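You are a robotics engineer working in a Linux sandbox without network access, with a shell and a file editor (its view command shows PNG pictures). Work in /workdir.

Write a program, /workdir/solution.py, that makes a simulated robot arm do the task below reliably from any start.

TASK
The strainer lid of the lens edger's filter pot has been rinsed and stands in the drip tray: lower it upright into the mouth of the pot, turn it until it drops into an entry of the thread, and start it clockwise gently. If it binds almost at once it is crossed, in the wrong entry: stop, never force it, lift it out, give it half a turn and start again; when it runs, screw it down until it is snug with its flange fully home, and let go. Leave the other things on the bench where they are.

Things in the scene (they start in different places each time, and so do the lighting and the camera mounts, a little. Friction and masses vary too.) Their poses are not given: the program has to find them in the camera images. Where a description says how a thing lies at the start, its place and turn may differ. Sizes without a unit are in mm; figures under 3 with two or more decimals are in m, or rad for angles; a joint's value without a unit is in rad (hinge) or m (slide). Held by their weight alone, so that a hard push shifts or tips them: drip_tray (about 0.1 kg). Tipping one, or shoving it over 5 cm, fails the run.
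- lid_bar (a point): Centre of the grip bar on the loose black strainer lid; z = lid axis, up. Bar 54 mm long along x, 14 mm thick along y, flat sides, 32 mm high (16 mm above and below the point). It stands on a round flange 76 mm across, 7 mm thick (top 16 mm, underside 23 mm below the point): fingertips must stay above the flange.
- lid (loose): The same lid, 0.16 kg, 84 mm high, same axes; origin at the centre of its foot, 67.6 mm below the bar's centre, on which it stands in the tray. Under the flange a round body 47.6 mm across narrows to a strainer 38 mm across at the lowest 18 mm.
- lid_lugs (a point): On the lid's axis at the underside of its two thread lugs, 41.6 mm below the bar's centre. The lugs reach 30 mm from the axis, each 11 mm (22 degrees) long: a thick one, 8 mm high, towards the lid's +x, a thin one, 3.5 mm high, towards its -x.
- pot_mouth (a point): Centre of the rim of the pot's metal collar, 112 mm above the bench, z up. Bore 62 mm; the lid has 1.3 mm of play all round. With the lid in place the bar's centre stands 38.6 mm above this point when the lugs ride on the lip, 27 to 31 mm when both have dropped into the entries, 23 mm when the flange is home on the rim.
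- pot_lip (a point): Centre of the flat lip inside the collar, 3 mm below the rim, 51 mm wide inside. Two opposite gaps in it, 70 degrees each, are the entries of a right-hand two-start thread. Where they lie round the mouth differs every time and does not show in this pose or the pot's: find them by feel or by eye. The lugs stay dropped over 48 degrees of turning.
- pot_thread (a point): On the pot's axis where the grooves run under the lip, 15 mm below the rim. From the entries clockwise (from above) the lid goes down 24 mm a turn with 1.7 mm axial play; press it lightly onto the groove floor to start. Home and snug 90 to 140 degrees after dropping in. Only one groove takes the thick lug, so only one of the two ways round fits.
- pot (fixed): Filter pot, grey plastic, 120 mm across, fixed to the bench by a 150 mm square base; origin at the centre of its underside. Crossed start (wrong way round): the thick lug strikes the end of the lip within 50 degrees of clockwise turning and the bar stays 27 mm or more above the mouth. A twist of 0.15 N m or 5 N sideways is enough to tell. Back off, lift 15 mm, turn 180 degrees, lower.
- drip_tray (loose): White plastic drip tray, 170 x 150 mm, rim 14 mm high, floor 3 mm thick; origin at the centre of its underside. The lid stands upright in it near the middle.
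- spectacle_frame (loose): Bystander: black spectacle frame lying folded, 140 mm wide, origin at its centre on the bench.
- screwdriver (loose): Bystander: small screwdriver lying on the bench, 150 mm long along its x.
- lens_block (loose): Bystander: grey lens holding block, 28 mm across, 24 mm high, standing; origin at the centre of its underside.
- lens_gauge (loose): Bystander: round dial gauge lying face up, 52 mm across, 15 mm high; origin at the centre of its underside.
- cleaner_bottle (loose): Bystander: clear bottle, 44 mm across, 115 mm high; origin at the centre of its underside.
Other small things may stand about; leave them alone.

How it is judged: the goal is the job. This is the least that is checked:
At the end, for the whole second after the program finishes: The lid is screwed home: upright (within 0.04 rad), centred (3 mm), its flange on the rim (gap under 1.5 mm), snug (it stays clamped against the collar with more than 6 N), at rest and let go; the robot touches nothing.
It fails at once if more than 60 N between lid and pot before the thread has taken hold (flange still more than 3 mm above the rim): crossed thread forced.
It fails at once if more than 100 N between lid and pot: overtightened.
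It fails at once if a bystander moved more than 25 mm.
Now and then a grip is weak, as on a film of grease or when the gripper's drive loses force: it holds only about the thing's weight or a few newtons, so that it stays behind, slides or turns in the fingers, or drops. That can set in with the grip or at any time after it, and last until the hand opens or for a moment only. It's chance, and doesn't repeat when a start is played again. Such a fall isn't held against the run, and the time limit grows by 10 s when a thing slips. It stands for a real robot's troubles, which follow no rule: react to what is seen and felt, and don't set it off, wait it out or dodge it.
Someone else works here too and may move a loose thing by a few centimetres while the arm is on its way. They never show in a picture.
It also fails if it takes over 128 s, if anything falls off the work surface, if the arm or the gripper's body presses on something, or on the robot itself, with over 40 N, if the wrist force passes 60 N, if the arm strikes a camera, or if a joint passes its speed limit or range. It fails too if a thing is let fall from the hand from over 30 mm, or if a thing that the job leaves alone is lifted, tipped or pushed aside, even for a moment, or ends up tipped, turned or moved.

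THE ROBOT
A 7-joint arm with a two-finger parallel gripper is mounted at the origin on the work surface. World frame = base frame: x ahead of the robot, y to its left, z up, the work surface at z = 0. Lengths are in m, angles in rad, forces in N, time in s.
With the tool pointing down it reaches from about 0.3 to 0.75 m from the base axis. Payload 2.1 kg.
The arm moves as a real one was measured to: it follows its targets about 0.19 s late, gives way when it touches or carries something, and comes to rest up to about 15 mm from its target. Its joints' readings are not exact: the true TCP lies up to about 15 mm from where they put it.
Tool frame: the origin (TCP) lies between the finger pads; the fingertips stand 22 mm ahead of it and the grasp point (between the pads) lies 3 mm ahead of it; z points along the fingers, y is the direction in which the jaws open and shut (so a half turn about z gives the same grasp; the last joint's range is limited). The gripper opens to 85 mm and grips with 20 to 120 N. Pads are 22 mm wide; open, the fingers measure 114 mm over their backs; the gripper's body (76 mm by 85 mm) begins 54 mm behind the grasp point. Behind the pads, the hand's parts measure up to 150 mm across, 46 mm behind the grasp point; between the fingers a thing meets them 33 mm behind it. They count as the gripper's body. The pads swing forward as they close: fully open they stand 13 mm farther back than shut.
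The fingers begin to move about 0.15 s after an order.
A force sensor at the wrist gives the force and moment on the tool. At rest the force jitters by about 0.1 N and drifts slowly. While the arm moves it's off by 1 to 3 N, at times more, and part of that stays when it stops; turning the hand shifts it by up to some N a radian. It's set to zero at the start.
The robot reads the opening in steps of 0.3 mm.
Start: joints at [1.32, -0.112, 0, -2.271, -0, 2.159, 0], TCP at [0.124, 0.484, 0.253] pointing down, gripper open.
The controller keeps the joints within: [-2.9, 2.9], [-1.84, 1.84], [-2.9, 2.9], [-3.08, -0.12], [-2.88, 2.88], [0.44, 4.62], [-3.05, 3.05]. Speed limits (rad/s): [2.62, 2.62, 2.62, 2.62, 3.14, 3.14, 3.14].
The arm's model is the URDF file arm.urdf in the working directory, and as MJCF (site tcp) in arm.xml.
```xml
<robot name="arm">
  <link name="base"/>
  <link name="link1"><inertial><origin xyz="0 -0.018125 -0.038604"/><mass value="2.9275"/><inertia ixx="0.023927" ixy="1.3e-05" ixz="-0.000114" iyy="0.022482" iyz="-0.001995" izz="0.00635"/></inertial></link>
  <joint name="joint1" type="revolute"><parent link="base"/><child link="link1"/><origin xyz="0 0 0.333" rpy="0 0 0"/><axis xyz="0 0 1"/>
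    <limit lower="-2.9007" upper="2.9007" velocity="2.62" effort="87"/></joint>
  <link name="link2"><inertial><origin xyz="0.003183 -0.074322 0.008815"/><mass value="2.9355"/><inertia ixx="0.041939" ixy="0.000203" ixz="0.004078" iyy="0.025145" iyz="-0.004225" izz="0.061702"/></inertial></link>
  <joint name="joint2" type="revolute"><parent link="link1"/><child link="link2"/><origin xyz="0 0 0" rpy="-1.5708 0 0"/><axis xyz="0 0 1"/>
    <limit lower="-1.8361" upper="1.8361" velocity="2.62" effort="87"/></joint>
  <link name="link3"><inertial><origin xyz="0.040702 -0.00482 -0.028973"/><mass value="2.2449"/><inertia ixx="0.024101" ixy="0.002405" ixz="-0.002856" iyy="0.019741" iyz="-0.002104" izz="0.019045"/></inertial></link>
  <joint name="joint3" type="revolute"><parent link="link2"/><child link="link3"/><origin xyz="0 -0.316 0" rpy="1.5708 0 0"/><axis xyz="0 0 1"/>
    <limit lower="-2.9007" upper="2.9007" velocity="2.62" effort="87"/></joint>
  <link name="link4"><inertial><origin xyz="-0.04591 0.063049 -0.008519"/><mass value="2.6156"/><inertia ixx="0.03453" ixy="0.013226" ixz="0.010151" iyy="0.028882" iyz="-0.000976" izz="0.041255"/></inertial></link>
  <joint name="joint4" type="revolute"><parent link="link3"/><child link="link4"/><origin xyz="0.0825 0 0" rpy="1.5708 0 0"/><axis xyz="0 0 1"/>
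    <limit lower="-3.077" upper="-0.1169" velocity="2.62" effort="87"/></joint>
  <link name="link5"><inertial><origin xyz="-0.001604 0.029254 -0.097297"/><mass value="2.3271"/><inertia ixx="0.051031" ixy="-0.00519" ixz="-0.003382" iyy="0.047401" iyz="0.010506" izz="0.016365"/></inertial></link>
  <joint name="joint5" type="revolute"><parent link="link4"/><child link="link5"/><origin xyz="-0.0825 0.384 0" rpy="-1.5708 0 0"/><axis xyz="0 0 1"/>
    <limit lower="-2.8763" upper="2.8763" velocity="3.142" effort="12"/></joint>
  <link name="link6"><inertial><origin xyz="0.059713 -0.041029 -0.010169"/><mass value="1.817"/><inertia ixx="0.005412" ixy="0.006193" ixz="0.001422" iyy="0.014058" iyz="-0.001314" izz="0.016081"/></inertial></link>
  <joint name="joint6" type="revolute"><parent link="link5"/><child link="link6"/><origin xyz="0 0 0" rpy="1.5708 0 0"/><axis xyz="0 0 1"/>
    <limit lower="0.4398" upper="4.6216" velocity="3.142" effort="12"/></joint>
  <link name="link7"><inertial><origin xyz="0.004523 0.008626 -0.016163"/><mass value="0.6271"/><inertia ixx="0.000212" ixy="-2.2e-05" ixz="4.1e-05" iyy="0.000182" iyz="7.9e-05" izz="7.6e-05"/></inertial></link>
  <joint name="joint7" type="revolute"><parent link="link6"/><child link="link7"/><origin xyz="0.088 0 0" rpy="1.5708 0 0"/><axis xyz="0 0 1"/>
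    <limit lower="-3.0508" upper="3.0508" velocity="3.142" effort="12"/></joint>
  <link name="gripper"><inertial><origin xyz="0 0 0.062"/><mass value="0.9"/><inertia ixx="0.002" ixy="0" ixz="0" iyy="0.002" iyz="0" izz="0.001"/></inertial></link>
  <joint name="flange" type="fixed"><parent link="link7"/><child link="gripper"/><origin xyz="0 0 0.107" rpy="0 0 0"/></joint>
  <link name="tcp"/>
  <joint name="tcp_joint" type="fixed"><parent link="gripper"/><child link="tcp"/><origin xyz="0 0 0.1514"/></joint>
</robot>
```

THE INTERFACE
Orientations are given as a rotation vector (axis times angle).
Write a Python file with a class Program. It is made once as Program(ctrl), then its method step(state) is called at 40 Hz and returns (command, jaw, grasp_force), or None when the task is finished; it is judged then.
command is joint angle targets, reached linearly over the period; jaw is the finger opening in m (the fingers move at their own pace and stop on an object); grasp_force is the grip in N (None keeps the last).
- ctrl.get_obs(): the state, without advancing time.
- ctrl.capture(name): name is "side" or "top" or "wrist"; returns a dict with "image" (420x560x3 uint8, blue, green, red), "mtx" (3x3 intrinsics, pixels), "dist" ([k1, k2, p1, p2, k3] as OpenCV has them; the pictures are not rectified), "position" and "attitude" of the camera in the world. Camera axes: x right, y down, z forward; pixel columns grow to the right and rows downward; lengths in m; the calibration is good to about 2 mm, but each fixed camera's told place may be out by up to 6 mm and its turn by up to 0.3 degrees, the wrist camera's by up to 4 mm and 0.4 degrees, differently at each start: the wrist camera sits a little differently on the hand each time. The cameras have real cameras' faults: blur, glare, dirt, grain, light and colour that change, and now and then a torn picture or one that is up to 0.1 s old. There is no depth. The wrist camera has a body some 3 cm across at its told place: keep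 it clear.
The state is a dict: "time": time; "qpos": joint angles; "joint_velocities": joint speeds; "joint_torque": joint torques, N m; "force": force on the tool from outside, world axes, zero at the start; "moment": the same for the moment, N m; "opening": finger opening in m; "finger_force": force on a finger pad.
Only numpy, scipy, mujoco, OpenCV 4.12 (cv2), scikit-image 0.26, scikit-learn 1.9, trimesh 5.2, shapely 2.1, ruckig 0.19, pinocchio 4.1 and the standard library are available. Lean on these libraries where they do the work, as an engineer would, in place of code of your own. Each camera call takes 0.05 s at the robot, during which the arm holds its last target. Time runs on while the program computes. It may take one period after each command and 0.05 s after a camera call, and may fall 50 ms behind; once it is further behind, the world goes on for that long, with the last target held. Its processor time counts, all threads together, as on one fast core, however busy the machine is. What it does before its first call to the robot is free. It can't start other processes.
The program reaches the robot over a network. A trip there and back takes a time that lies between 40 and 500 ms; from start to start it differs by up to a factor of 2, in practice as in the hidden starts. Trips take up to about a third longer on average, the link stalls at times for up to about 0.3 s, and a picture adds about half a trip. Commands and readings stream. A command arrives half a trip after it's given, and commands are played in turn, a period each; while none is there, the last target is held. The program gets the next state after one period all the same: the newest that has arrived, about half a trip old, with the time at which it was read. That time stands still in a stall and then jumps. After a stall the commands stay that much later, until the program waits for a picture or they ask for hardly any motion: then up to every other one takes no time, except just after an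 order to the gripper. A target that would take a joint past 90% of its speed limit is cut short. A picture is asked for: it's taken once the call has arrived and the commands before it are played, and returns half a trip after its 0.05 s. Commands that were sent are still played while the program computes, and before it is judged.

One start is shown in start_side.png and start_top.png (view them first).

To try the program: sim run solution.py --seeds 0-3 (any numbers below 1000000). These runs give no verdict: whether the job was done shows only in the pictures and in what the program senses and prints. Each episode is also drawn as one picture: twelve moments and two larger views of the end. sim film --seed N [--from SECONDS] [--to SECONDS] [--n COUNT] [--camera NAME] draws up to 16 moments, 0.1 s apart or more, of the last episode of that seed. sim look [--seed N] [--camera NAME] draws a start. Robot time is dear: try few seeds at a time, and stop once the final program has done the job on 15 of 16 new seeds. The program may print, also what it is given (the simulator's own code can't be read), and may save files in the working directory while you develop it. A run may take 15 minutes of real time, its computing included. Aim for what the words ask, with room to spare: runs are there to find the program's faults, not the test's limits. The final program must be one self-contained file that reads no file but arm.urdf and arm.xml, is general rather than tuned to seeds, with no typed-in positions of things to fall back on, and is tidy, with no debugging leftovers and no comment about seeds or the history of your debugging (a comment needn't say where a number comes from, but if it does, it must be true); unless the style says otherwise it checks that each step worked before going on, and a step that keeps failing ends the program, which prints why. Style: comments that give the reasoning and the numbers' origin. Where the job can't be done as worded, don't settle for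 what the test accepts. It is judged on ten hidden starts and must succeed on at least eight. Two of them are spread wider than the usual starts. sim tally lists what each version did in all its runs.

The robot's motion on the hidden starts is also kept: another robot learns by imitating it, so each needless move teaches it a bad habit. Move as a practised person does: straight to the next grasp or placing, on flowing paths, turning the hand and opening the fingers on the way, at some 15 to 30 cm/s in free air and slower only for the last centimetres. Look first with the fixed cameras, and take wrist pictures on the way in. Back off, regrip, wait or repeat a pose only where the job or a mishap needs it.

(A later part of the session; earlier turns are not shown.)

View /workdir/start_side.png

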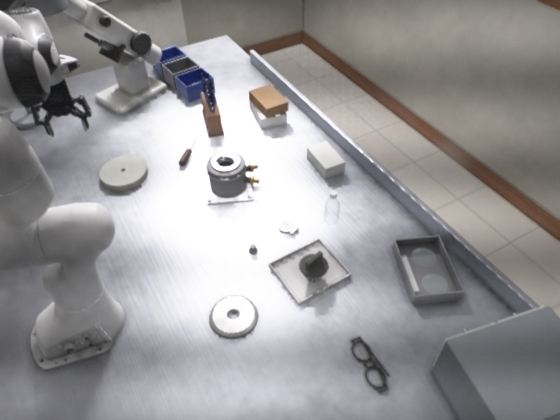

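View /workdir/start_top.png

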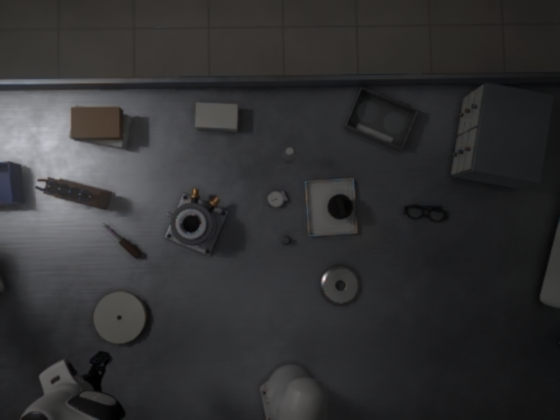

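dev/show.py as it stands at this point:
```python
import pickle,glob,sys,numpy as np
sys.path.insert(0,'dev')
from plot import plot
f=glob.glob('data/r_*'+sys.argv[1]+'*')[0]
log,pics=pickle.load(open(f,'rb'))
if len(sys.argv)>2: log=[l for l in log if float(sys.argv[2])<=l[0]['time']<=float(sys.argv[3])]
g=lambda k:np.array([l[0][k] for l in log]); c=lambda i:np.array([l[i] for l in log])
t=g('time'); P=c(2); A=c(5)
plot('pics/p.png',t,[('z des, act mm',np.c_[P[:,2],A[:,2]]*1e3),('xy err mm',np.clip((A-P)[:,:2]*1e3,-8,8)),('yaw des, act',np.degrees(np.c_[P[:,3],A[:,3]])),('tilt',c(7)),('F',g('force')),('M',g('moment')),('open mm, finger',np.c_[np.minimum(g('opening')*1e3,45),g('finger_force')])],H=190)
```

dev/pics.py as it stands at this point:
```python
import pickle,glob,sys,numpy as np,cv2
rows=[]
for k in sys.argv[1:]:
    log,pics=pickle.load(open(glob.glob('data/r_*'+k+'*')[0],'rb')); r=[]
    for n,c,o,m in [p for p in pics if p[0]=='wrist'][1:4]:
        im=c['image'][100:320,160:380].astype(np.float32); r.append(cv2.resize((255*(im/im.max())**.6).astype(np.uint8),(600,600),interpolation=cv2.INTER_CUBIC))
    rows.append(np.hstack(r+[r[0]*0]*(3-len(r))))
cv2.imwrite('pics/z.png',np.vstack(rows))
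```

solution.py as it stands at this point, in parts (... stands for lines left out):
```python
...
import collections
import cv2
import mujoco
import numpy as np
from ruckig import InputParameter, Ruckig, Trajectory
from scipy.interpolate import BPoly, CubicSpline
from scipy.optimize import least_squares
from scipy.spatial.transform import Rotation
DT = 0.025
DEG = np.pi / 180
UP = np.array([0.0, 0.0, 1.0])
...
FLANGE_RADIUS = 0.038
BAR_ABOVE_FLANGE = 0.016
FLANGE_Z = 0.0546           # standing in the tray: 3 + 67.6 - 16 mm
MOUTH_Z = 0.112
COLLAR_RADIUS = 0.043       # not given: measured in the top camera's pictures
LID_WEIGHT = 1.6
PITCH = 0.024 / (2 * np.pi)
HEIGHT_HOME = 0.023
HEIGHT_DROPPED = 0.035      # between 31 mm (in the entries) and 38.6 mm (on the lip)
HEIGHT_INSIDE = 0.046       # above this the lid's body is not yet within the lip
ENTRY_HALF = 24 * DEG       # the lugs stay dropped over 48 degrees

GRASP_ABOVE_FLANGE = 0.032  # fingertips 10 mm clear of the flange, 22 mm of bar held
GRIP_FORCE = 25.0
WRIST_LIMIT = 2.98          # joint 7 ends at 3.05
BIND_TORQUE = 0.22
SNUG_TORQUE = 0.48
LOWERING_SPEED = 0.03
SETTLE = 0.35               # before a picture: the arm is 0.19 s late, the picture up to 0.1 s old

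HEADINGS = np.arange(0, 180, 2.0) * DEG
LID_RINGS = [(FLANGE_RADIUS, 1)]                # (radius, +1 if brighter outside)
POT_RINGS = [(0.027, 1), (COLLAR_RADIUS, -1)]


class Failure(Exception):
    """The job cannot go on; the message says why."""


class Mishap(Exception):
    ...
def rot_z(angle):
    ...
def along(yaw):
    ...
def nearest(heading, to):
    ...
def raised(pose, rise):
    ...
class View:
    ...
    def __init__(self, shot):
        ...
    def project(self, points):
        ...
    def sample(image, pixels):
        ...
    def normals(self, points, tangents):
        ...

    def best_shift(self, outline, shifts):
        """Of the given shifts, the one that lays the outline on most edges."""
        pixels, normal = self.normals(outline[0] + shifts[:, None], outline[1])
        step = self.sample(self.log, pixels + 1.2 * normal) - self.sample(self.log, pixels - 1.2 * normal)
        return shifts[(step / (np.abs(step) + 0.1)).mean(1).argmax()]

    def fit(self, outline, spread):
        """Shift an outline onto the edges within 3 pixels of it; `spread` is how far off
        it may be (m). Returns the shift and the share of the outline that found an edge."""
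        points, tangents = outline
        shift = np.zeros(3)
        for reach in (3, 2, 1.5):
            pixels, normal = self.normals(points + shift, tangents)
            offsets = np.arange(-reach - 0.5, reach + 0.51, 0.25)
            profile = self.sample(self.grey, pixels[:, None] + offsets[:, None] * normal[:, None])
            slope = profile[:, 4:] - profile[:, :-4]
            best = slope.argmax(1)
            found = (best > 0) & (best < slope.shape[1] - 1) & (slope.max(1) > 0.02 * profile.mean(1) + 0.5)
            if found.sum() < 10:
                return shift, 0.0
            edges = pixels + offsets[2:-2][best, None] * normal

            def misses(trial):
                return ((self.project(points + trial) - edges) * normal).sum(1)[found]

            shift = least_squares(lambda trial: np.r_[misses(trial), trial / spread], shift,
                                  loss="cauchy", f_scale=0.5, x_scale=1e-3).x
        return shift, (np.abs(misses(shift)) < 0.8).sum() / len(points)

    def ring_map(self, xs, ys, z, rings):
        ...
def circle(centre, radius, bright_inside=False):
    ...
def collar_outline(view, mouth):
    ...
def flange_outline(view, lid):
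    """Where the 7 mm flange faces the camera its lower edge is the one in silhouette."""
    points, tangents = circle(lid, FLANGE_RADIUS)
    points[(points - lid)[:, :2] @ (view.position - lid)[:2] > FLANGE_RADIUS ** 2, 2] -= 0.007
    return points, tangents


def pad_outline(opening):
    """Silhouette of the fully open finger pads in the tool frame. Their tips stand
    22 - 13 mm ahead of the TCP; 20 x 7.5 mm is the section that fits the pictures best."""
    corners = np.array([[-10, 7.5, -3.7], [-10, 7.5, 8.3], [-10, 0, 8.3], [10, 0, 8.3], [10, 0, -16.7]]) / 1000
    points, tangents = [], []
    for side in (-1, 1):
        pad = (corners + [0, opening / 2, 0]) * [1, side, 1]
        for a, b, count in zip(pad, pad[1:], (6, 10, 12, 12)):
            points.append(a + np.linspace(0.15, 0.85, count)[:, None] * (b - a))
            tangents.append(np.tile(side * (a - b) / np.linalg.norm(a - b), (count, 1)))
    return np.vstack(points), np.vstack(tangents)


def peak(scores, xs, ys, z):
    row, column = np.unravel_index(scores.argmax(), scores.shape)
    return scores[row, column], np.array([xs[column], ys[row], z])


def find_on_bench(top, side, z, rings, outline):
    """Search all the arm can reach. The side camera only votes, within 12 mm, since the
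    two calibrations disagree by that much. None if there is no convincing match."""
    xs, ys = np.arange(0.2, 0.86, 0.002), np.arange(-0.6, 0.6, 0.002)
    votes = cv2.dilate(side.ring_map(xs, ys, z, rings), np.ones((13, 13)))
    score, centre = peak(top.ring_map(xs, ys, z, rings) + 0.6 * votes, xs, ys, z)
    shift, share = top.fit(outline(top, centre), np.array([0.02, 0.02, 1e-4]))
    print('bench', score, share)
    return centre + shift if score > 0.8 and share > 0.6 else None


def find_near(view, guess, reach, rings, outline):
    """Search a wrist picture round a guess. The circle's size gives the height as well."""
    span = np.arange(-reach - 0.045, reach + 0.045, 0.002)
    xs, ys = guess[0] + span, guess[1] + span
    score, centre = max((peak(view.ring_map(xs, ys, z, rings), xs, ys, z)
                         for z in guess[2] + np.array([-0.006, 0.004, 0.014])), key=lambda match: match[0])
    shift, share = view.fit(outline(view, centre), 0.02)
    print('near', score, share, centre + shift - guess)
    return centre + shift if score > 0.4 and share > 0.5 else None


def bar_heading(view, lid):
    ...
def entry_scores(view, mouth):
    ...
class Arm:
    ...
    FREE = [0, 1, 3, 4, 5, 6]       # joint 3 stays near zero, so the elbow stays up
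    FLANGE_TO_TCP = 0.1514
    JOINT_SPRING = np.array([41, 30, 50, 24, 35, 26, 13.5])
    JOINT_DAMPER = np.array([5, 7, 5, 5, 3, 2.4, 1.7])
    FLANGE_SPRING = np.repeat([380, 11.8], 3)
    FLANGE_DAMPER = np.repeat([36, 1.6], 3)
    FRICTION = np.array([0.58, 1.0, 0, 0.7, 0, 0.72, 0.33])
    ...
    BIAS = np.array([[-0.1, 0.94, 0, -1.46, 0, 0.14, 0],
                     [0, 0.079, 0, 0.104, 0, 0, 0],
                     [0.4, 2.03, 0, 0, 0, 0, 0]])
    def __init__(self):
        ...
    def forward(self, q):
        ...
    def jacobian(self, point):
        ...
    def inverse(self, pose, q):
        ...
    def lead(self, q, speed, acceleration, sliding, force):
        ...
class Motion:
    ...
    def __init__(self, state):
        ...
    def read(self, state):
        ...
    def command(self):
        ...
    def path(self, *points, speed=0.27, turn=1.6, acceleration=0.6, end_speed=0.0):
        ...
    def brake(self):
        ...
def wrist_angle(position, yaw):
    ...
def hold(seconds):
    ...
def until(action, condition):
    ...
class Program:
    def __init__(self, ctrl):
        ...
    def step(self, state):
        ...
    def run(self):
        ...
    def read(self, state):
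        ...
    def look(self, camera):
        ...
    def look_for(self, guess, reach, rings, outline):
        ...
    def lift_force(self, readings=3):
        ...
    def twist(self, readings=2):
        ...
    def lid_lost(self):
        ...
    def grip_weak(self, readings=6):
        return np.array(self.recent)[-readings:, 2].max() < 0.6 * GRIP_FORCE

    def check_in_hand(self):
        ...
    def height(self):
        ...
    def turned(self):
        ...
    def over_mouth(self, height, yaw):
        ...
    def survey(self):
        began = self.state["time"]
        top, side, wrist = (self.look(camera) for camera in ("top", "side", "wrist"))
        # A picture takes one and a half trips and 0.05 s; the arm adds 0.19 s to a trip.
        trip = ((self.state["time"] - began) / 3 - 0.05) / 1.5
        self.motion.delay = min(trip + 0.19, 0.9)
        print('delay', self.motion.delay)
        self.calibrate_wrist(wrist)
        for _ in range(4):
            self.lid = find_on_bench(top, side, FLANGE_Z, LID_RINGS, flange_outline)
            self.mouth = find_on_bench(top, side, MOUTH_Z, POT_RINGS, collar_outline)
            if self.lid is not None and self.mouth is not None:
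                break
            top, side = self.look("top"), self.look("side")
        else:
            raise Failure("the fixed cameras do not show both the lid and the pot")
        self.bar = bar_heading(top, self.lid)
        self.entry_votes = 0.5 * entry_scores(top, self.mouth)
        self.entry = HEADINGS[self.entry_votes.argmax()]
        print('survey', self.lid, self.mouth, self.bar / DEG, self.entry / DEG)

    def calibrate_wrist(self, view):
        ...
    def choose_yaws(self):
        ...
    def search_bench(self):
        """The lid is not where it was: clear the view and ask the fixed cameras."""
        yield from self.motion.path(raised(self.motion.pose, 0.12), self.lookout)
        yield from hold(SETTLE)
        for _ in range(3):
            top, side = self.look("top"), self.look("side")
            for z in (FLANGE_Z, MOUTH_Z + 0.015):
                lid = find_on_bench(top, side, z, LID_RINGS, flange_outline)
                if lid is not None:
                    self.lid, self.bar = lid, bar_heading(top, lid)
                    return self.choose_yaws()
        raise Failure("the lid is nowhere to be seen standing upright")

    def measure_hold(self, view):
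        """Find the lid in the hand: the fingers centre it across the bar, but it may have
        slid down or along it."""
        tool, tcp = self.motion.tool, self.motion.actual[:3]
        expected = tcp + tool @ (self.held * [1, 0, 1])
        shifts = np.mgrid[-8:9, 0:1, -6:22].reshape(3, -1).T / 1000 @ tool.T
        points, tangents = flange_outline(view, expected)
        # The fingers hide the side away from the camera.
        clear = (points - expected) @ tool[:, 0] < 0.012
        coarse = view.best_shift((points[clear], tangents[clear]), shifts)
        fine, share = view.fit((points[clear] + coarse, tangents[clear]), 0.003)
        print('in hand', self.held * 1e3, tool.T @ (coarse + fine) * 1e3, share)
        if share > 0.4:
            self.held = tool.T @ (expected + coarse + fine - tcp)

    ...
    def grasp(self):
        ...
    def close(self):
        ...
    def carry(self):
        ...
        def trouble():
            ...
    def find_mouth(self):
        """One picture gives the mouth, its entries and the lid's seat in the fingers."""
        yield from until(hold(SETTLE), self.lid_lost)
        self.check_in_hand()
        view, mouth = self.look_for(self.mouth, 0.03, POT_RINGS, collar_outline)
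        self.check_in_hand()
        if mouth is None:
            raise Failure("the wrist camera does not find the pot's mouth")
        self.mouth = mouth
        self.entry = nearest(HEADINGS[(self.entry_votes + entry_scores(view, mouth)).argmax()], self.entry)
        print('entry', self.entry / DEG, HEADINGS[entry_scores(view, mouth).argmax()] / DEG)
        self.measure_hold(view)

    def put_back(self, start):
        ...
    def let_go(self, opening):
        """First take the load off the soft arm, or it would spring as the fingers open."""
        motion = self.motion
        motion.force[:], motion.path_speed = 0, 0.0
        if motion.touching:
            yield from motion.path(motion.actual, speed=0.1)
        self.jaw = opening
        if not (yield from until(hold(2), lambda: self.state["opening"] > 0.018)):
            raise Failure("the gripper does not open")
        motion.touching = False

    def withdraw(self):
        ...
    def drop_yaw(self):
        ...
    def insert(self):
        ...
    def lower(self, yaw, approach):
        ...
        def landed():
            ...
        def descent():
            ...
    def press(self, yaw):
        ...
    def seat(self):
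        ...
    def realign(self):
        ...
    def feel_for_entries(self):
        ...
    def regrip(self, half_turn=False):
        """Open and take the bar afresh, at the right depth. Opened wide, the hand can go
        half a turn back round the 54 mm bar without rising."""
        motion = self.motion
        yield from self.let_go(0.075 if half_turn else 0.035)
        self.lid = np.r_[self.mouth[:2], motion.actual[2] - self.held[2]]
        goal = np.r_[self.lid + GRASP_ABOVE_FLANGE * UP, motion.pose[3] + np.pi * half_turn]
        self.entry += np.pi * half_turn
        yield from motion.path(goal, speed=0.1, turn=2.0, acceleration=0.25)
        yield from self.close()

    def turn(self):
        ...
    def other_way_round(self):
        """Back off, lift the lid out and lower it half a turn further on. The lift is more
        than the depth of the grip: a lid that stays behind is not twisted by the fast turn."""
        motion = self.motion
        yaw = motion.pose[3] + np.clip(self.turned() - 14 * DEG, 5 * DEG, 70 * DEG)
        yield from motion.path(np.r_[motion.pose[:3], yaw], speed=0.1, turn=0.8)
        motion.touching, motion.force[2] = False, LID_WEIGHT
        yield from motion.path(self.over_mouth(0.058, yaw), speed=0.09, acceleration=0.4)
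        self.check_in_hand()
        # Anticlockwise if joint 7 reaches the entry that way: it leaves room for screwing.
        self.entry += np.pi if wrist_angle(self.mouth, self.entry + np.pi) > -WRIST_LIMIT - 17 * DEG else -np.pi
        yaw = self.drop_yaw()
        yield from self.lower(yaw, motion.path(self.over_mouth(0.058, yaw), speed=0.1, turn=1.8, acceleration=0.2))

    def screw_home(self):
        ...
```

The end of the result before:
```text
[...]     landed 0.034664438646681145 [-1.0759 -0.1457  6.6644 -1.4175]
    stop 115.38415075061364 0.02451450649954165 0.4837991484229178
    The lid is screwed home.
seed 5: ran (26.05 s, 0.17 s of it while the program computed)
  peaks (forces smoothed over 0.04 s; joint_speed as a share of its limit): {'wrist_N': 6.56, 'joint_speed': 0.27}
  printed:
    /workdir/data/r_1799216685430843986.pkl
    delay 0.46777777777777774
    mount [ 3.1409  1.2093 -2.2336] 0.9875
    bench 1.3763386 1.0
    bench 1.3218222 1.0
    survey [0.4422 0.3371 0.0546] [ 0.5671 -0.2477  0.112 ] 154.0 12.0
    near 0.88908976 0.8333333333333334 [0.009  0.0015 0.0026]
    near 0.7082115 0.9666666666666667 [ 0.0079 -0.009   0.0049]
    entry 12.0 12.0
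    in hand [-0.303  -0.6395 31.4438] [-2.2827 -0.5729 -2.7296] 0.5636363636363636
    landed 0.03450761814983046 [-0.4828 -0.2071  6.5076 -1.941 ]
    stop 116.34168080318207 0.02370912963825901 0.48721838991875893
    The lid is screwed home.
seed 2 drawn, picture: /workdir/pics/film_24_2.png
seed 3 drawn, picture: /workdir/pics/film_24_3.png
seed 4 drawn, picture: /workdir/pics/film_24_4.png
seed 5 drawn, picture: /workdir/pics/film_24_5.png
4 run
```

```bash
cd /workdir; python dev/show.py 685471653709; cp pics/p.png pics/p1.png; python dev/show.py 685430843986; python dev/pics.py 685471653709 685465437493 685430843986
```

View /workdir/pics/p1.png

View /workdir/pics/p.png

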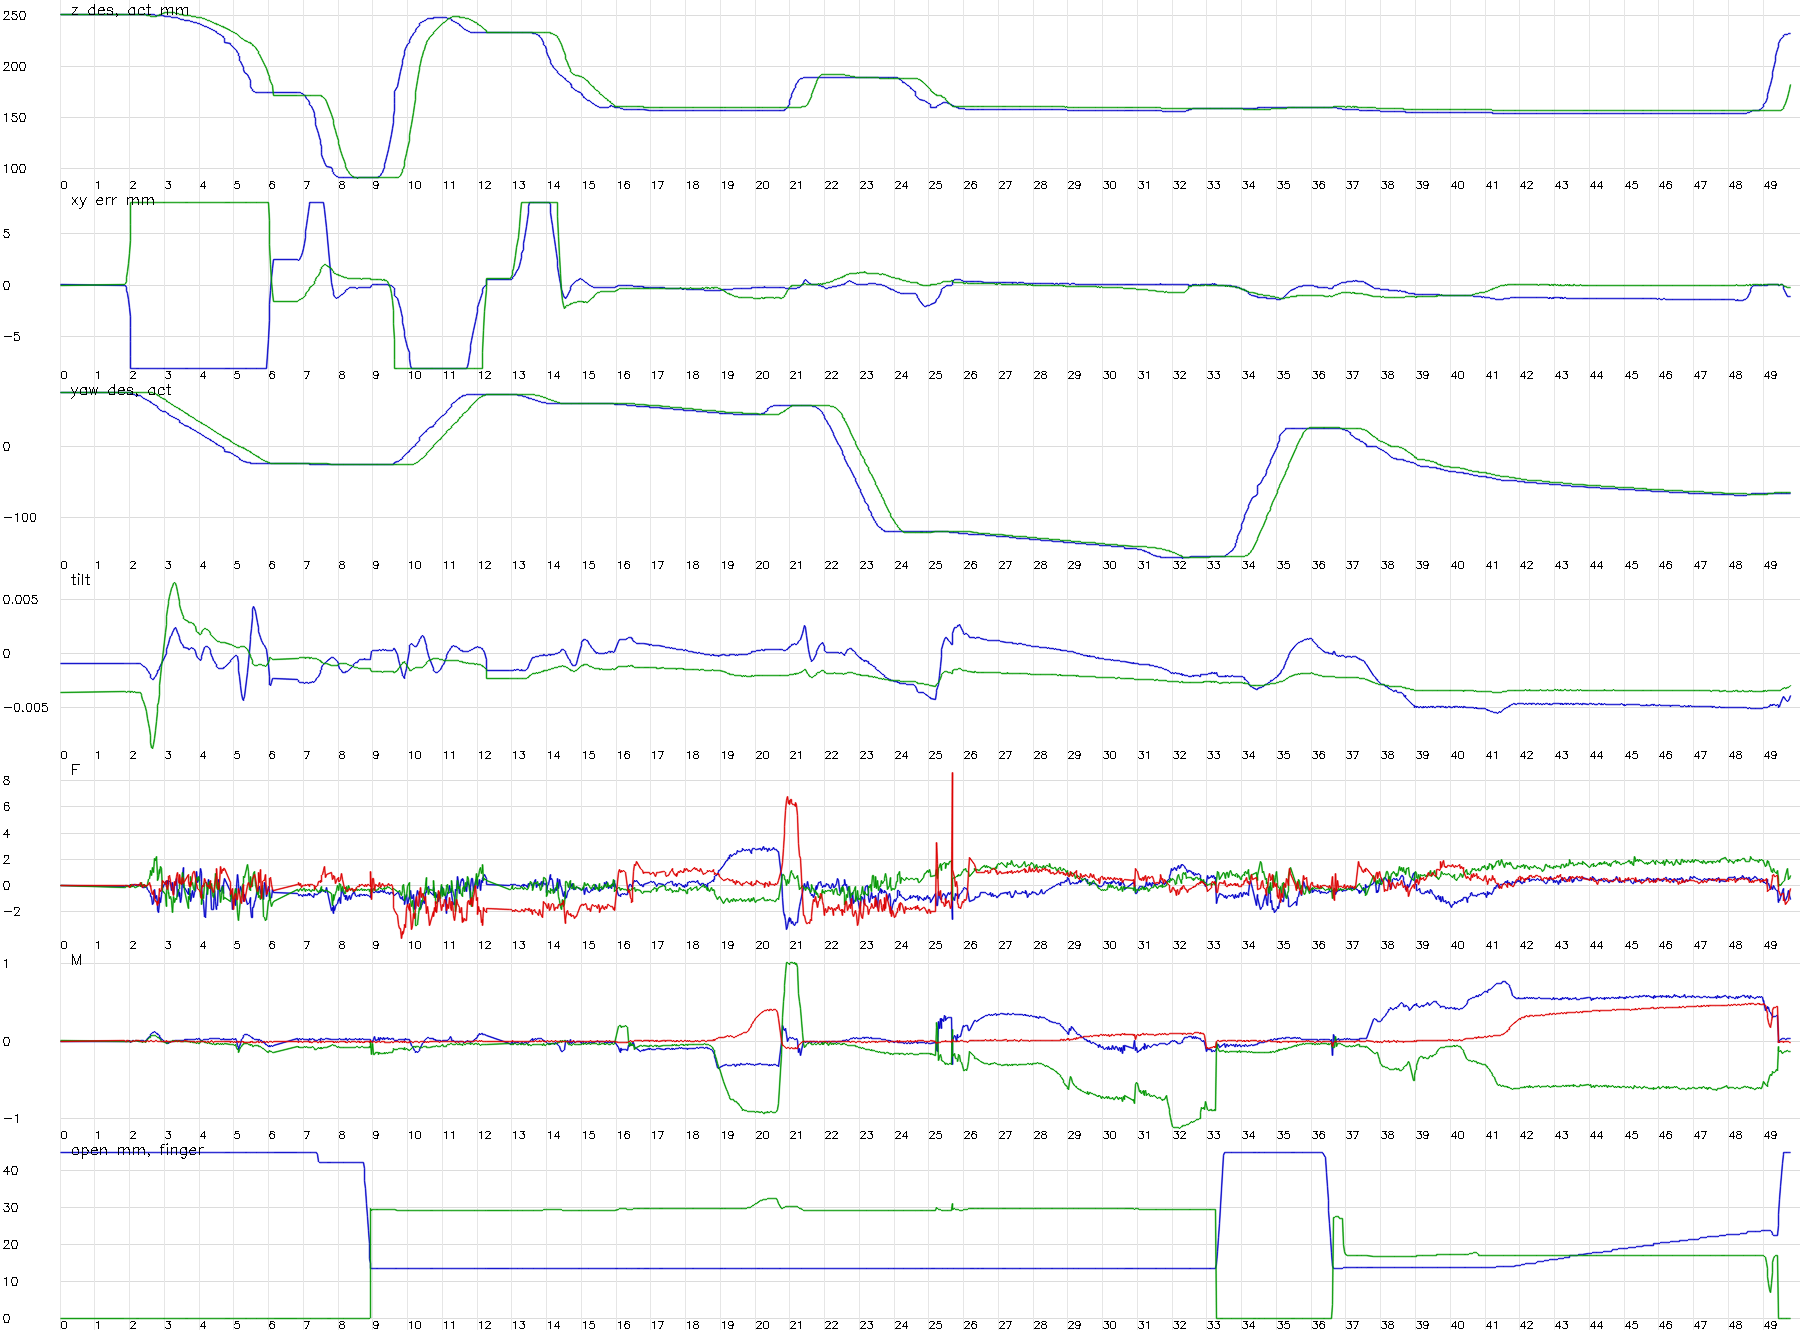

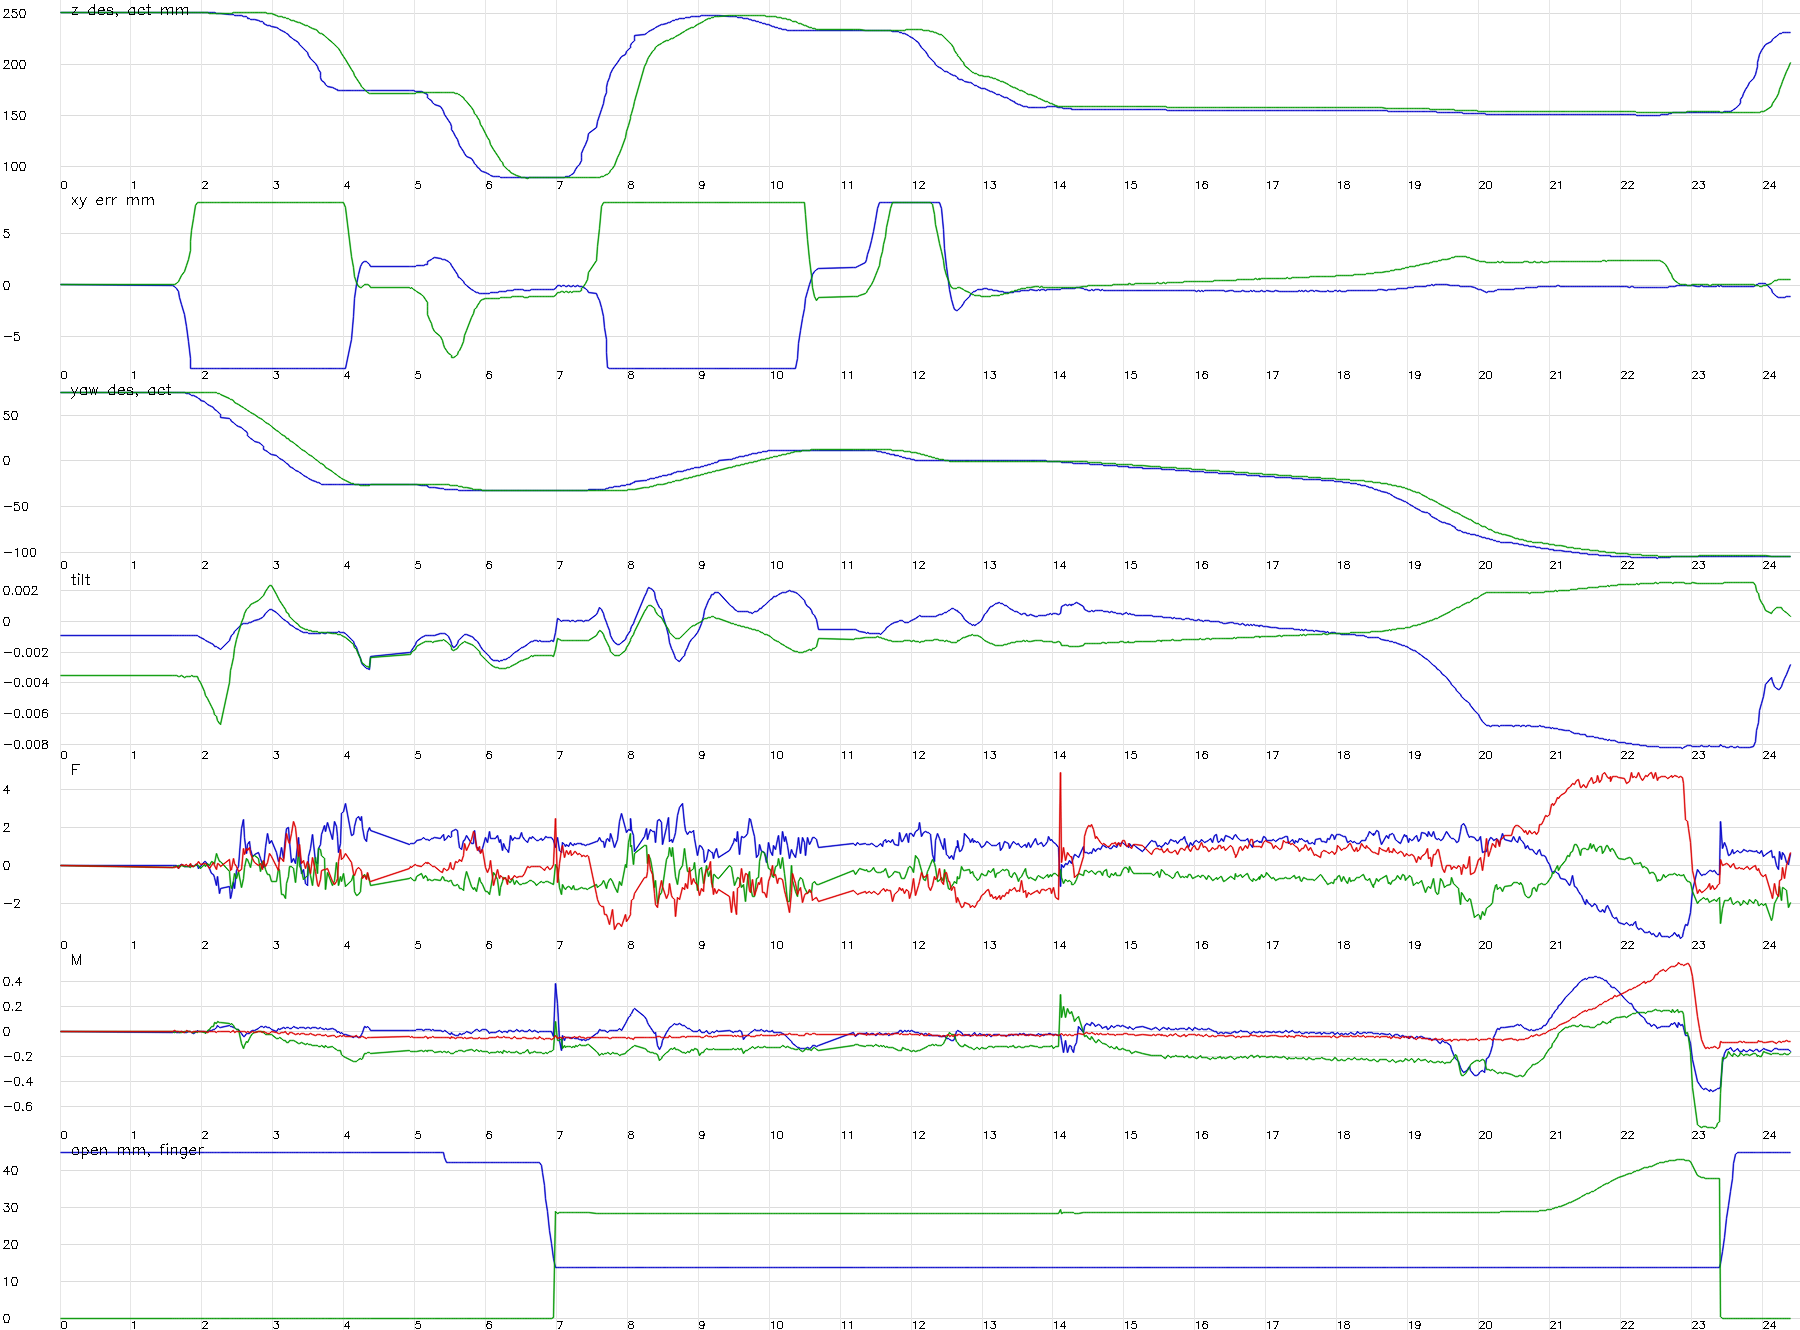

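```bash
cd /workdir; cat > dev/tune.py <<'E'
import pickle,glob,sys
sys.path.insert(0,'.')
import solution as S
from solution import *
S.print=lambda *a:None
np.set_printoptions(precision=1,suppress=True,linewidth=200)
A=Arm(); runs=[]
for f in sorted(glob.glob('data/r_*')):
    log,pics=pickle.load(open(f,'rb')); W=[p for p in pics if p[0]=='wrist']
    op=np.array([l[0]['opening'] for l in log]); 
    if len(W)<3 or W[2][2]['opening']<.011 or W[2][2]['opening']>.016: continue
    i=np.argmax(op<.015)+4; runs.append((f[-13:-4],log,pics,W,i))
def fit(self, outline, spread, fs, reaches, smooth):
    points, tangents = outline; shift = np.zeros(3)
    for reach in reaches:
        pixels, normal = self.normals(points + shift, tangents)
        offsets = np.arange(-reach - 0.5, reach + 0.51, 0.25)
        profile = self.sample(self.grey, pixels[:, None] + offsets[:, None] * normal[:, None])
        slope = profile[:, 4:] - profile[:, :-4]; best = slope.argmax(1)
        found = (best > 0) & (best < slope.shape[1] - 1) & (slope.max(1) > 0.02 * profile.mean(1) + 0.5)
        edges = pixels + offsets[2:-2][best, None] * normal
        misses=lambda trial:((self.project(points + trial) - edges) * normal).sum(1)[found]
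        shift = least_squares(lambda trial: np.r_[misses(trial), trial / spread], shift, loss="cauchy", f_scale=fs, x_scale=1e-3).x
    return shift,(np.abs(misses(shift))<1.6*fs).sum()/len(points)
def V(p):
    v=View(p[1]); v.position+=A.forward(p[2]['qpos'])[1]@p[3]; return v
for Rr,fs in [(.038,.5),(.038,1.5),(.0375,1.5),(.037,1.5)]:
    S.FLANGE_RADIUS=Rr; print('R',Rr,'fs',fs); O=[]
    for name,log,pics,W,i in runs:
        p,R=A.forward(log[i][0]['qpos']); v=V(W[1]); g=p-.031*UP; o=[]
        c=find_near(v,g,.02,LID_RINGS,flange_outline); c=c+fit(v,flange_outline(v,c),.02,fs,(3,3,3),0)[0]; h1=R.T@(c-p)
        p2,R2=A.forward(W[2][2]['qpos']); v=V(W[2]); e=p2+R2@(h1*[1,0,1]); P,T=flange_outline(v,e); cl=(P-e)@R2[:,0]<.012
        s,q=fit(v,(P[cl],T[cl]),.01,fs,(4,3,3),0); h2=R2.T@(e+s-p2)
        top=View(pics[0][1]); m=find_on_bench(top,View(pics[1][1]),.112,POT_RINGS,collar_outline); m=find_near(v,m,.03,POT_RINGS,collar_outline)
        tw=np.array([l[0]['moment'][2] for l in log]); j=len(tw)-1-np.argmax(tw[::-1]>.4); regrip=max(l[0]['opening'] for l in log[i:j])>.03
        p3,R3=A.forward(log[j][0]['qpos']); t=R3.T@(m+.007*UP-p3) if m is not None and not regrip and tw.max()>.4 else np.full(3,np.nan)
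        print(name,h1*1e3,h2*1e3,round(q,2),t*1e3); O.append(np.r_[h2-h1,h2-t]*1e3)
    print(np.nanmean(O,0),np.nanstd(O,0))
E
python dev/tune.py
```

```text
R 0.038 fs 0.5
281160575 [ 3.7 -2.4 25.4] [ 2.4  0.4 26.5] 0.48 [nan nan nan]
376646347 [-0.3  1.3 30.1] [-0.6  1.7 34.1] 0.58 [nan nan nan]
526941566 [ 1.3 -1.2 25.5] [ 2.3 -0.5 25.1] 0.6 [nan nan nan]
343039201 [ 0.8 -1.9 30. ] [-0.6  0.8 31. ] 0.54 [ 0.2 -1.6 28.6]
356067580 [-1.7  1.4 31.6] [-0.9 -0.  29.3] 0.56 [-0.6  0.4 35.2]
392835144 [ 2.9 -0.1 33. ] [ 1.5 -0.4 30.7] 0.64 [ 2.5 -1.1 36.6]
430843986 [-0.1 -0.7 31.4] [-2.1 -0.1 29.8] 0.49 [-0.3 -1.2 29.5]
465437493 [-0.6  0.7 30.3] [ 0.2  0.5 27.1] 0.6 [nan nan nan]
471653709 [ 0.2  0.4 31.4] [-1.6 -0.2 29.9] 0.6 [nan nan nan]
486806260 [ 0.1 -0.4 31.3] [-1.6 -0.  30.8] 0.53 [nan nan nan]
[-0.7  0.5 -0.6 -1.   1.  -2.3] [1.1 1.3 2.  0.5 1.  3.7]
R 0.038 fs 1.5
281160575 [ 3.5 -2.4 25.3] [ 2.4  0.5 26.6] 1.0 [nan nan nan]
376646347 [-0.5  1.2 29.5] [-1.4  1.7 33.3] 1.0 [nan nan nan]
526941566 [ 1.  -1.1 24.6] [ 2.1 -0.5 25.2] 1.0 [nan nan nan]
343039201 [ 0.6 -2.4 28.4] [-0.7  0.3 30.4] 1.0 [ 0.2 -1.6 28.6]
356067580 [-2.4  1.8 28.5] [-1.2  0.1 29.4] 1.0 [-0.6  0.4 35.2]
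392835144 [ 2.8 -0.1 32.5] [ 1.2 -0.3 31.3] 1.0 [ 2.5 -1.1 36.6]
430843986 [-0.4 -0.6 30.6] [-2.3 -0.4 29. ] 0.98 [-0.3 -1.2 29.5]
465437493 [-1.   0.9 28.1] [-0.4  0.4 26.5] 1.0 [nan nan nan]
471653709 [ 0.   0.3 30.9] [-1.7 -0.2 29.9] 1.0 [nan nan nan]
486806260 [-0.1 -0.4 30.7] [-1.6 -0.1 30.1] 0.96 [nan nan nan]
[-0.7  0.4  0.3 -1.2  0.8 -2.4] [1.1 1.3 1.7 0.5 0.8 3.2]
R 0.0375 fs 1.5
281160575 [ 2.5 -2.5 22.2] [ 1.3  0.3 24.7] 1.0 [nan nan nan]
376646347 [-1.7  1.1 26.1] [-2.5  1.4 31.1] 0.98 [nan nan nan]
526941566 [-0.  -1.5 21.4] [ 0.9 -0.7 23.3] 1.0 [nan nan nan]
343039201 [-0.6 -2.6 25.4] [-1.8  0.  28.3] 1.0 [ 0.2 -1.6 28.6]
356067580 [-3.1  1.5 26. ] [-2.3 -0.1 27.4] 1.0 [-0.6  0.4 35.2]
392835144 [ 1.7 -0.3 29.3] [ 0.2 -0.3 29.6] 1.0 [ 2.5 -1.1 36.6]
430843986 [-1.4 -0.6 27.5] [-3.4 -0.5 27. ] 0.98 [-0.3 -1.2 29.5]
465437493 [-2.   0.7 25. ] [-1.4  0.3 24.8] 1.0 [nan nan nan]
471653709 [-1.   0.2 27.8] [-2.8 -0.4 28. ] 1.0 [nan nan nan]
486806260 [-1.1 -0.4 27.6] [-2.8 -0.3 28. ] 0.96 [nan nan nan]
[-0.8  0.4  1.4 -2.3  0.7 -4.4] [1.1 1.3 1.6 0.5 0.7 3.1]
R 0.037 fs 1.5
281160575 [ 1.6 -2.6 19.4] [ 0.1  0.2 22.8] 1.0 [nan nan nan]
376646347 [-2.9  1.  23.2] [-3.6  1.2 29.4] 1.0 [nan nan nan]
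526941566 [-1.  -1.8 18.3] [-0.1 -0.8 21.6] 1.0 [nan nan nan]
343039201 [-1.8 -2.8 22.4] [-2.8 -0.  26.8] 0.98 [ 0.2 -1.6 28.6]
356067580 [-4.1  1.2 22.9] [-3.4 -0.2 25.5] 1.0 [-0.6  0.4 35.2]
392835144 [ 0.8 -0.6 26.4] [-1.  -0.5 27.5] 1.0 [ 2.5 -1.1 36.6]
430843986 [-2.4 -0.6 24.4] [-4.2 -0.6 25.4] 0.98 [-0.3 -1.2 29.5]
465437493 [-2.9  0.5 21.9] [-2.5  0.1 22.8] 1.0 [nan nan nan]
471653709 [-1.9 -0.  24.8] [-3.9 -0.5 26.1] 1.0 [nan nan nan]
486806260 [-2.2 -0.6 24.5] [-3.9 -0.3 26.1] 0.96 [nan nan nan]
[-0.9  0.5  2.6 -3.3  0.6 -6.2] [1.1 1.3 1.7 0.4 0.8 3.3]
```

```bash
cd /workdir; python - <<'E'
s=open('solution.py').read()
def R(a,b,n=1):
    global s
    assert s.count(a)>=1,a
    s=s.replace(a,b)
R('''LID_RINGS = [(FLANGE_RADIUS, 1)]                # (radius, +1 if brighter outside)
POT_RINGS = [(0.027, 1), (COLLAR_RADIUS, -1)]
''','')
R('''    def fit(self, outline, spread):
        """Shift an outline onto the edges within 3 pixels of it; `spread` is how far off
        it may be (m). Returns the shift and the share of the outline that found an edge."""''','''    def fit(self, outline, spread, roughness=0.5):
        """Shift an outline onto the edges within 3 pixels of it. `spread` is how far off it
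        may be (m), `roughness` how much the real edge wavers (pixels). Returns the shift
        and the share of the outline that found an edge."""''')
R("for reach in (3, 2, 1.5):","for reach in (3, 4 * roughness, 3 * roughness):")
R('f_scale=0.5,','f_scale=roughness,')
R("< 0.8).sum()","< 1.6 * roughness).sum()")
R('''def pad_outline(opening):''','''# Rings are (radius, +1 if brighter outside). From the wrist the flange's knurling shows.
Shape = collections.namedtuple("Shape", "rings outline roughness")
LID = Shape([(FLANGE_RADIUS, 1)], flange_outline, 1.1)
POT = Shape([(0.027, 1), (COLLAR_RADIUS, -1)], collar_outline, 0.5)


def pad_outline(opening):''')
R("LID_RINGS, flange_outline","LID"); R("POT_RINGS, collar_outline","POT"); R("rings, outline)","shape)")
R("ys, z, rings), np","ys, z, shape.rings), np"); R("top.ring_map(xs, ys, z, rings)","top.ring_map(xs, ys, z, shape.rings)"); R("view.ring_map(xs, ys, z, rings)","view.ring_map(xs, ys, z, shape.rings)")
R("top.fit(outline(top","top.fit(shape.outline(top"); R("view.fit(outline(view, centre), 0.02)","view.fit(shape.outline(view, centre), 0.02, shape.roughness)")
R("score > 0.4 and share > 0.5","score > 0.4 and share > 0.65")
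R('''tangents[clear]), 0.003)''','''tangents[clear]), 0.01, LID.roughness)''')
R('''        if share > 0.4:
            self.held = tool.T @ (expected + coarse + fine - tcp)
''','''        if share > 0.65:
            # Up to 4 mm is no slip but the error of two equally good measurements.
            slip = tool.T @ (coarse + fine)
            self.held = self.held * [1, 0, 1] + slip * (1 if np.linalg.norm(slip) > 0.004 else 0.5)
''')
R("GRIP_FORCE = 25.0","GRIP_FORCE = 30.0")
R('''        return np.array(self.recent)[-readings:, 2].max() < 0.6 * GRIP_FORCE''','''        """A sound grip reads a little over the force ordered, and the bar cannot pry it open."""
        return np.array(self.recent)[-readings:, 2].max() < 0.8 * GRIP_FORCE or self.state["opening"] > 0.0155''')
R('''yield from motion.path(motion.actual, speed=0.1)''','''yield from motion.path(np.r_[motion.actual[:3], motion.pose[3]], speed=0.1)''')
R('''        yield from self.let_go(0.075 if half_turn else 0.035)
        self.lid = np.r_[self.mouth[:2], motion.actual[2] - self.held[2]]
        goal = np.r_[self.lid + GRASP_ABOVE_FLANGE * UP, motion.pose[3] + np.pi * half_turn]
''','''        # Fingers pried apart mean that the lid has stayed behind, by the 22 mm pads' lever.
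        behind = max(self.state["opening"] - 0.014, 0) / 0.022
        yaw = motion.actual[3] + behind + np.pi * half_turn
        yield from self.let_go(0.075 if half_turn else 0.035)
        self.lid = np.r_[self.mouth[:2], motion.actual[2] - self.held[2]]
        goal = np.r_[self.lid + GRASP_ABOVE_FLANGE * UP, yaw]
''')
R('''        yaw = motion.pose[3] + np.clip(self.turned() - 14 * DEG, 5 * DEG, 70 * DEG)
        yield from motion.path(np.r_[motion.pose[:3], yaw], speed=0.1, turn=0.8)
        motion.touching, motion.force[2] = False, LID_WEIGHT
        yield from motion.path(self.over_mouth(0.058, yaw), speed=0.09, acceleration=0.4)
''','''        yaw = motion.pose[3] + max(self.turned() - 14 * DEG, 5 * DEG)
        motion.force[2] = LID_WEIGHT
        yield from motion.path(self.over_mouth(self.height(), yaw), speed=0.1, turn=0.8)
        motion.touching = False
        yield from motion.path(self.over_mouth(0.058, yaw), speed=0.09, acceleration=0.4)
''')
open('solution.py','w').write(s)
E
cat > dev/summ.py <<'E'
import pickle,glob,sys,numpy as np,re
for f in re.findall(r'/workdir/data/r_\d+.pkl',open('dev/last.txt').read()):
    log,pics=pickle.load(open(f,'rb')); g=lambda k:np.array([l[0][k] for l in log]); t=g('time'); ff=g('finger_force'); op=g('opening'); jaw=np.array([l[3] for l in log]); M=g('moment')[:,2]
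    closed=np.convolve(jaw==0,np.ones(36),'full')[:len(t)]==36; 
    first=[round(t[i],1) for i in range(1,len(t)) if op[i]<.015<=op[i-1]]
    weak=(op<.03)&(ff<26)&(jaw==0)&(np.roll(op,2)<.03)&(np.maximum.accumulate(ff)>5)&((np.roll(op,3)<.016)|closed); ev=[]
    i=0
    while i<len(t):
        if weak[i]:
            j=i
            while j<len(t)-1 and weak[j]: j+=1
            ev.append('%.2f-%.2f f=%.0f op=%.0f z=%.0f'%(t[i],t[j],np.median(ff[i:j+1]),op[i:j+1].min()*1e3,log[i][5][2]*1e3)); i=j
        i+=1
    pk=[]; on=np.abs(M)>.2
    for i in np.where(on[1:]&~on[:-1])[0]:
        j=i+1
        while j<len(t)-1 and on[j]: j+=1
        pk.append('%.1f:%.2f'%(t[i],M[i:j][np.abs(M[i:j]).argmax()]))
    print(f[-13:-4],'grips',list(map(float,first)),'weak',ev,'twist',pk)
E
cat > dev/go.sh <<'E'
cd /workdir; cat solution.py dev/wrap.txt > dev/t.py; sim run dev/t.py --seeds $1 > dev/last.txt; cat dev/last.txt >> dev/all.txt; grep -v "drawn\|printed:" dev/last.txt | sed 's/(forces smoothed.*limit)//'; python dev/summ.py
E
sh dev/go.sh 6-13
```

```text
seed 6: ran (36.68 s, 0.17 s of it while the program computed)
  peaks : {'wrist_N': 3.58, 'joint_speed': 0.59}
    /workdir/data/r_1799216858450155702.pkl
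    delay 0.36777777777777776
    mount [0.2722 1.5892 2.3323] 0.8375
    bench 1.4142163 1.0
    bench 1.1853287 1.0
    survey [ 0.6861 -0.2062  0.0546] [0.5877 0.2572 0.112 ] 118.00000000000001 18.0
    near 0.8248811 0.9444444444444444 [ 0.0074 -0.0039  0.0052]
    near 0.66481423 0.8555555555555555 [0.0126 0.0014 0.0041]
    entry 18.0 18.0
    in hand [-0.099  -0.4454 32.6986] [-1.0778  0.156  -0.3837] 0.9259259259259259
    landed 0.034680188675840926 [ 0.1545 -0.6983  6.6802 -1.6757]
    stop 25.28093512456848 0.02787267240163542 0.23335631605169774
    Crossed: trying the other way round.
    landed 0.03463220897355222 [-0.2784 -0.6783  6.6322 -0.6731]
    stop 113.59672656819781 0.0236757643566846 0.4821520760324775
    The lid is screwed home.
seed 7: ran (32.07 s, 0.15 s of it while the program computed)
  peaks : {'wrist_N': 9.02, 'joint_speed': 0.25}
    /workdir/data/r_1799216858466449601.pkl
    delay 0.4381555555555555
    mount [-0.0116 -0.7546  0.301 ] 0.975
    bench 1.2901232 0.9888888888888889
    bench 1.2917818 1.0
    survey [0.539  0.3334 0.0546] [ 0.5394 -0.2709  0.112 ] 62.0 0.0
    near 0.8509538 0.9444444444444444 [0.0115 0.0032 0.0046]
    Starting again: the grip gave way
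    near 0.85724723 0.9444444444444444 [ 0.0008 -0.0001  0.0008]
    near 0.72510123 0.9888888888888889 [ 0.0059 -0.0064  0.0041]
    entry 0.0 0.0
    in hand [ 0.1015  0.2578 31.7773] [-1.2892  0.417   0.6301] 0.8909090909090909
    landed 0.0347757452786258 [-0.66   -0.2334  6.7757 -2.4563]
    stop 115.79600550495934 0.023596681784075632 0.48102917803223544
    The lid is screwed home.
seed 8: ran (34.62 s, 0.17 s of it while the program computed)
  peaks : {'wrist_N': 8.35, 'joint_speed': 0.59}
    /workdir/data/r_1799216858655885915.pkl
    delay 0.40482222222222225
    mount [-0.7193 -1.0449  0.4373] 0.95
    bench 1.4338368 0.9666666666666667
    bench 1.3123235 1.0
    survey [ 0.5556 -0.2471  0.0546] [0.5227 0.2722 0.112 ] 166.0 126.0
    near 0.8312489 0.9222222222222223 [ 0.0065 -0.0046  0.0032]
    near 0.7177585 0.9666666666666667 [0.0096 0.0025 0.004 ]
    entry -60.00000000000001 119.99999999999999
    in hand [ 0.2204  0.4377 32.3453] [-0.9733 -0.602  -3.4949] 0.7962962962962963
    landed 0.03466742974553205 [-1.4782 -0.2036  6.6642 -1.3127]
    stop 25.49784113761552 0.028932586622368917 0.23921604380053682
    Crossed: trying the other way round.
    landed 0.03461503197907584 [-0.5411 -0.433   6.615  -0.1323]
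    stop 116.41440082550743 0.023737031228175 0.5137082865758716
    The lid is screwed home.
seed 9: ran (25.21 s, 0.18 s of it while the program computed)
  peaks : {'wrist_N': 7.42, 'joint_speed': 0.26}
    /workdir/data/r_1799216858581343106.pkl
    delay 0.42517777777777777
    mount [0.2026 1.859  0.5559] 0.975
    bench 1.1958034 1.0
    bench 1.2512525 1.0
    survey [0.6008 0.1323 0.0546] [ 0.6364 -0.1155  0.112 ] 174.0 166.0
    near 0.88711405 0.9333333333333333 [ 0.0019 -0.0042  0.0044]
    near 0.63180685 0.9888888888888889 [ 0.0001 -0.0079  0.0038]
    entry -11.999999999999991 168.0
    in hand [ 0.2134 -0.3173 32.0713] [-0.9086 -0.0019 -0.5436] 0.9444444444444444
    landed 0.03435630341186251 [-0.4929  0.548   6.3563 -1.8491]
    stop 114.8011822942053 0.024181994866820863 0.48678257042895845
    The lid is screwed home.
seed 10: ran (28.79 s, 0.17 s of it while the program computed)
  peaks : {'wrist_N': 2.91, 'joint_speed': 0.33}
    /workdir/data/r_1799216882487109766.pkl
    delay 0.4659333333333333
    mount [-2.1773 -2.1379 -1.8737] 0.975
    bench 1.4208872 1.0
    bench 1.2474022 1.0
    survey [ 0.4384 -0.2924  0.0546] [0.6655 0.1624 0.112 ] 4.0 112.0
    near 0.8790273 0.9333333333333333 [ 0.0064 -0.0106  0.0028]
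    near 0.6684456 0.9444444444444444 [ 0.0107 -0.0027  0.0059]
    entry 104.0 104.0
    in hand [-0.0244  0.621  32.0614] [-0.8673  0.0009 -1.1012] 1.0
    landed 0.03473249951570753 [-0.4973 -0.7244  6.7325 -1.4423]
    stop 115.62938183938324 0.021641902779351213 0.5153106583208165
    The lid is screwed home.
seed 11: ran (31.82 s, 0.16 s of it while the program computed)
  peaks : {'wrist_N': 3.09, 'joint_speed': 0.66}
    /workdir/data/r_1799216889874188921.pkl
    delay 0.45111111111111113
    mount [-2.8812  1.3008 -1.6502] 0.975
    bench 1.3285875 0.9444444444444444
    bench 1.2892324 1.0
    survey [ 0.6013 -0.1631  0.0546] [0.5094 0.1586 0.112 ] 178.0 108.0
    near 0.8677901 0.9333333333333333 [ 0.0147 -0.0049  0.0043]
    near 0.6874384 0.9888888888888889 [ 0.0179 -0.0008  0.0041]
    entry -75.99999999999999 104.0
    in hand [-0.0941  0.5899 32.2587] [-0.1299  0.2324 -1.1301] 0.7962962962962963
    landed 0.03483942497506365 [-1.2261  0.4837  6.8394 -1.7679]
    stop 113.37134150298073 0.02348678431697654 0.48631370222645476
    The lid is screwed home.
seed 12: ran (25.38 s, 0.18 s of it while the program computed)
  peaks : {'wrist_N': 7.22, 'joint_speed': 0.31}
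    /workdir/data/r_1799216890359571209.pkl
    delay 0.4085111111111111
    mount [ 1.7595 -0.0096  1.9824] 0.9625
    bench 1.3490921 0.9222222222222223
    bench 1.3356817 0.9777777777777777
    survey [0.565  0.2539 0.0546] [ 0.47   -0.2958  0.112 ] 112.0 108.0
    near 0.90373707 0.9333333333333333 [ 0.0092 -0.0044  0.0045]
    near 0.7790692 1.0 [ 0.0061 -0.0138  0.006 ]
    entry 108.0 108.0
    in hand [ 0.382   0.3415 31.9635] [ 0.1837  0.1383 -1.1504] 1.0
    landed 0.034975950975300416 [-1.1279  0.1575  6.976  -2.3067]
    stop 113.64859634906865 0.021252380057713724 0.48399811941440773
    The lid is screwed home.
seed 13: ran (38.1 s, 0.18 s of it while the program computed)
  peaks : {'wrist_N': 7.19, 'joint_speed': 0.66}
    /workdir/data/r_1799216891525826912.pkl
    delay 0.3862888888888889
    mount [0.1364 2.2088 1.3362] 0.9875
    bench 1.2516805 1.0
    bench 1.341773 1.0
    survey [0.5632 0.2324 0.0546] [ 0.4123 -0.1387  0.112 ] 150.0 174.0
    near 0.8557737 0.9 [ 0.0043 -0.0031  0.0051]
    near 0.7383319 0.9777777777777777 [ 0.0018 -0.0079  0.0027]
    entry 0.0 0.0
    in hand [-0.3378 -0.4933 31.6748] [-0.7705 -0.6159 -1.0444] 0.9629629629629629
    landed 0.03485951217337192 [-0.379  -0.1792  6.8337 -2.743 ]
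    stop 27.716267198166054 0.02887361148966973 0.23874435960048654
    Crossed: trying the other way round.
    landed 0.041463273352658384 [-0.8091  0.174  11.2989 -3.217 ]
    rocked 0.375 0.03092929123404882
    stop 116.79453137898206 0.025422194003104318 0.4835619400060156
    The lid is screwed home.
8 run
450155702 grips [8.4] weak [] twist ['18.3:0.44', '30.0:0.57']
466449601 grips [6.7, 12.9] weak ['7.01-7.67 f=11 op=9 z=92'] twist ['27.4:0.52']
655885915 grips [8.3] weak [] twist ['17.6:0.36', '30.9:0.69']
581343106 grips [7.4] weak [] twist ['20.6:0.20', '20.8:0.59']
487109766 grips [8.7] weak [] twist ['24.4:0.64']
874188921 grips [8.4, 25.4] weak ['25.36-25.41 f=0 op=13 z=157'] twist ['28.1:0.78']
359571209 grips [6.9] weak [] twist ['19.9:0.26', '20.2:0.54']
525826912 grips [7.0, 26.0] weak ['26.00-26.05 f=1 op=13 z=161'] twist ['16.4:0.43', '33.6:0.51']
```

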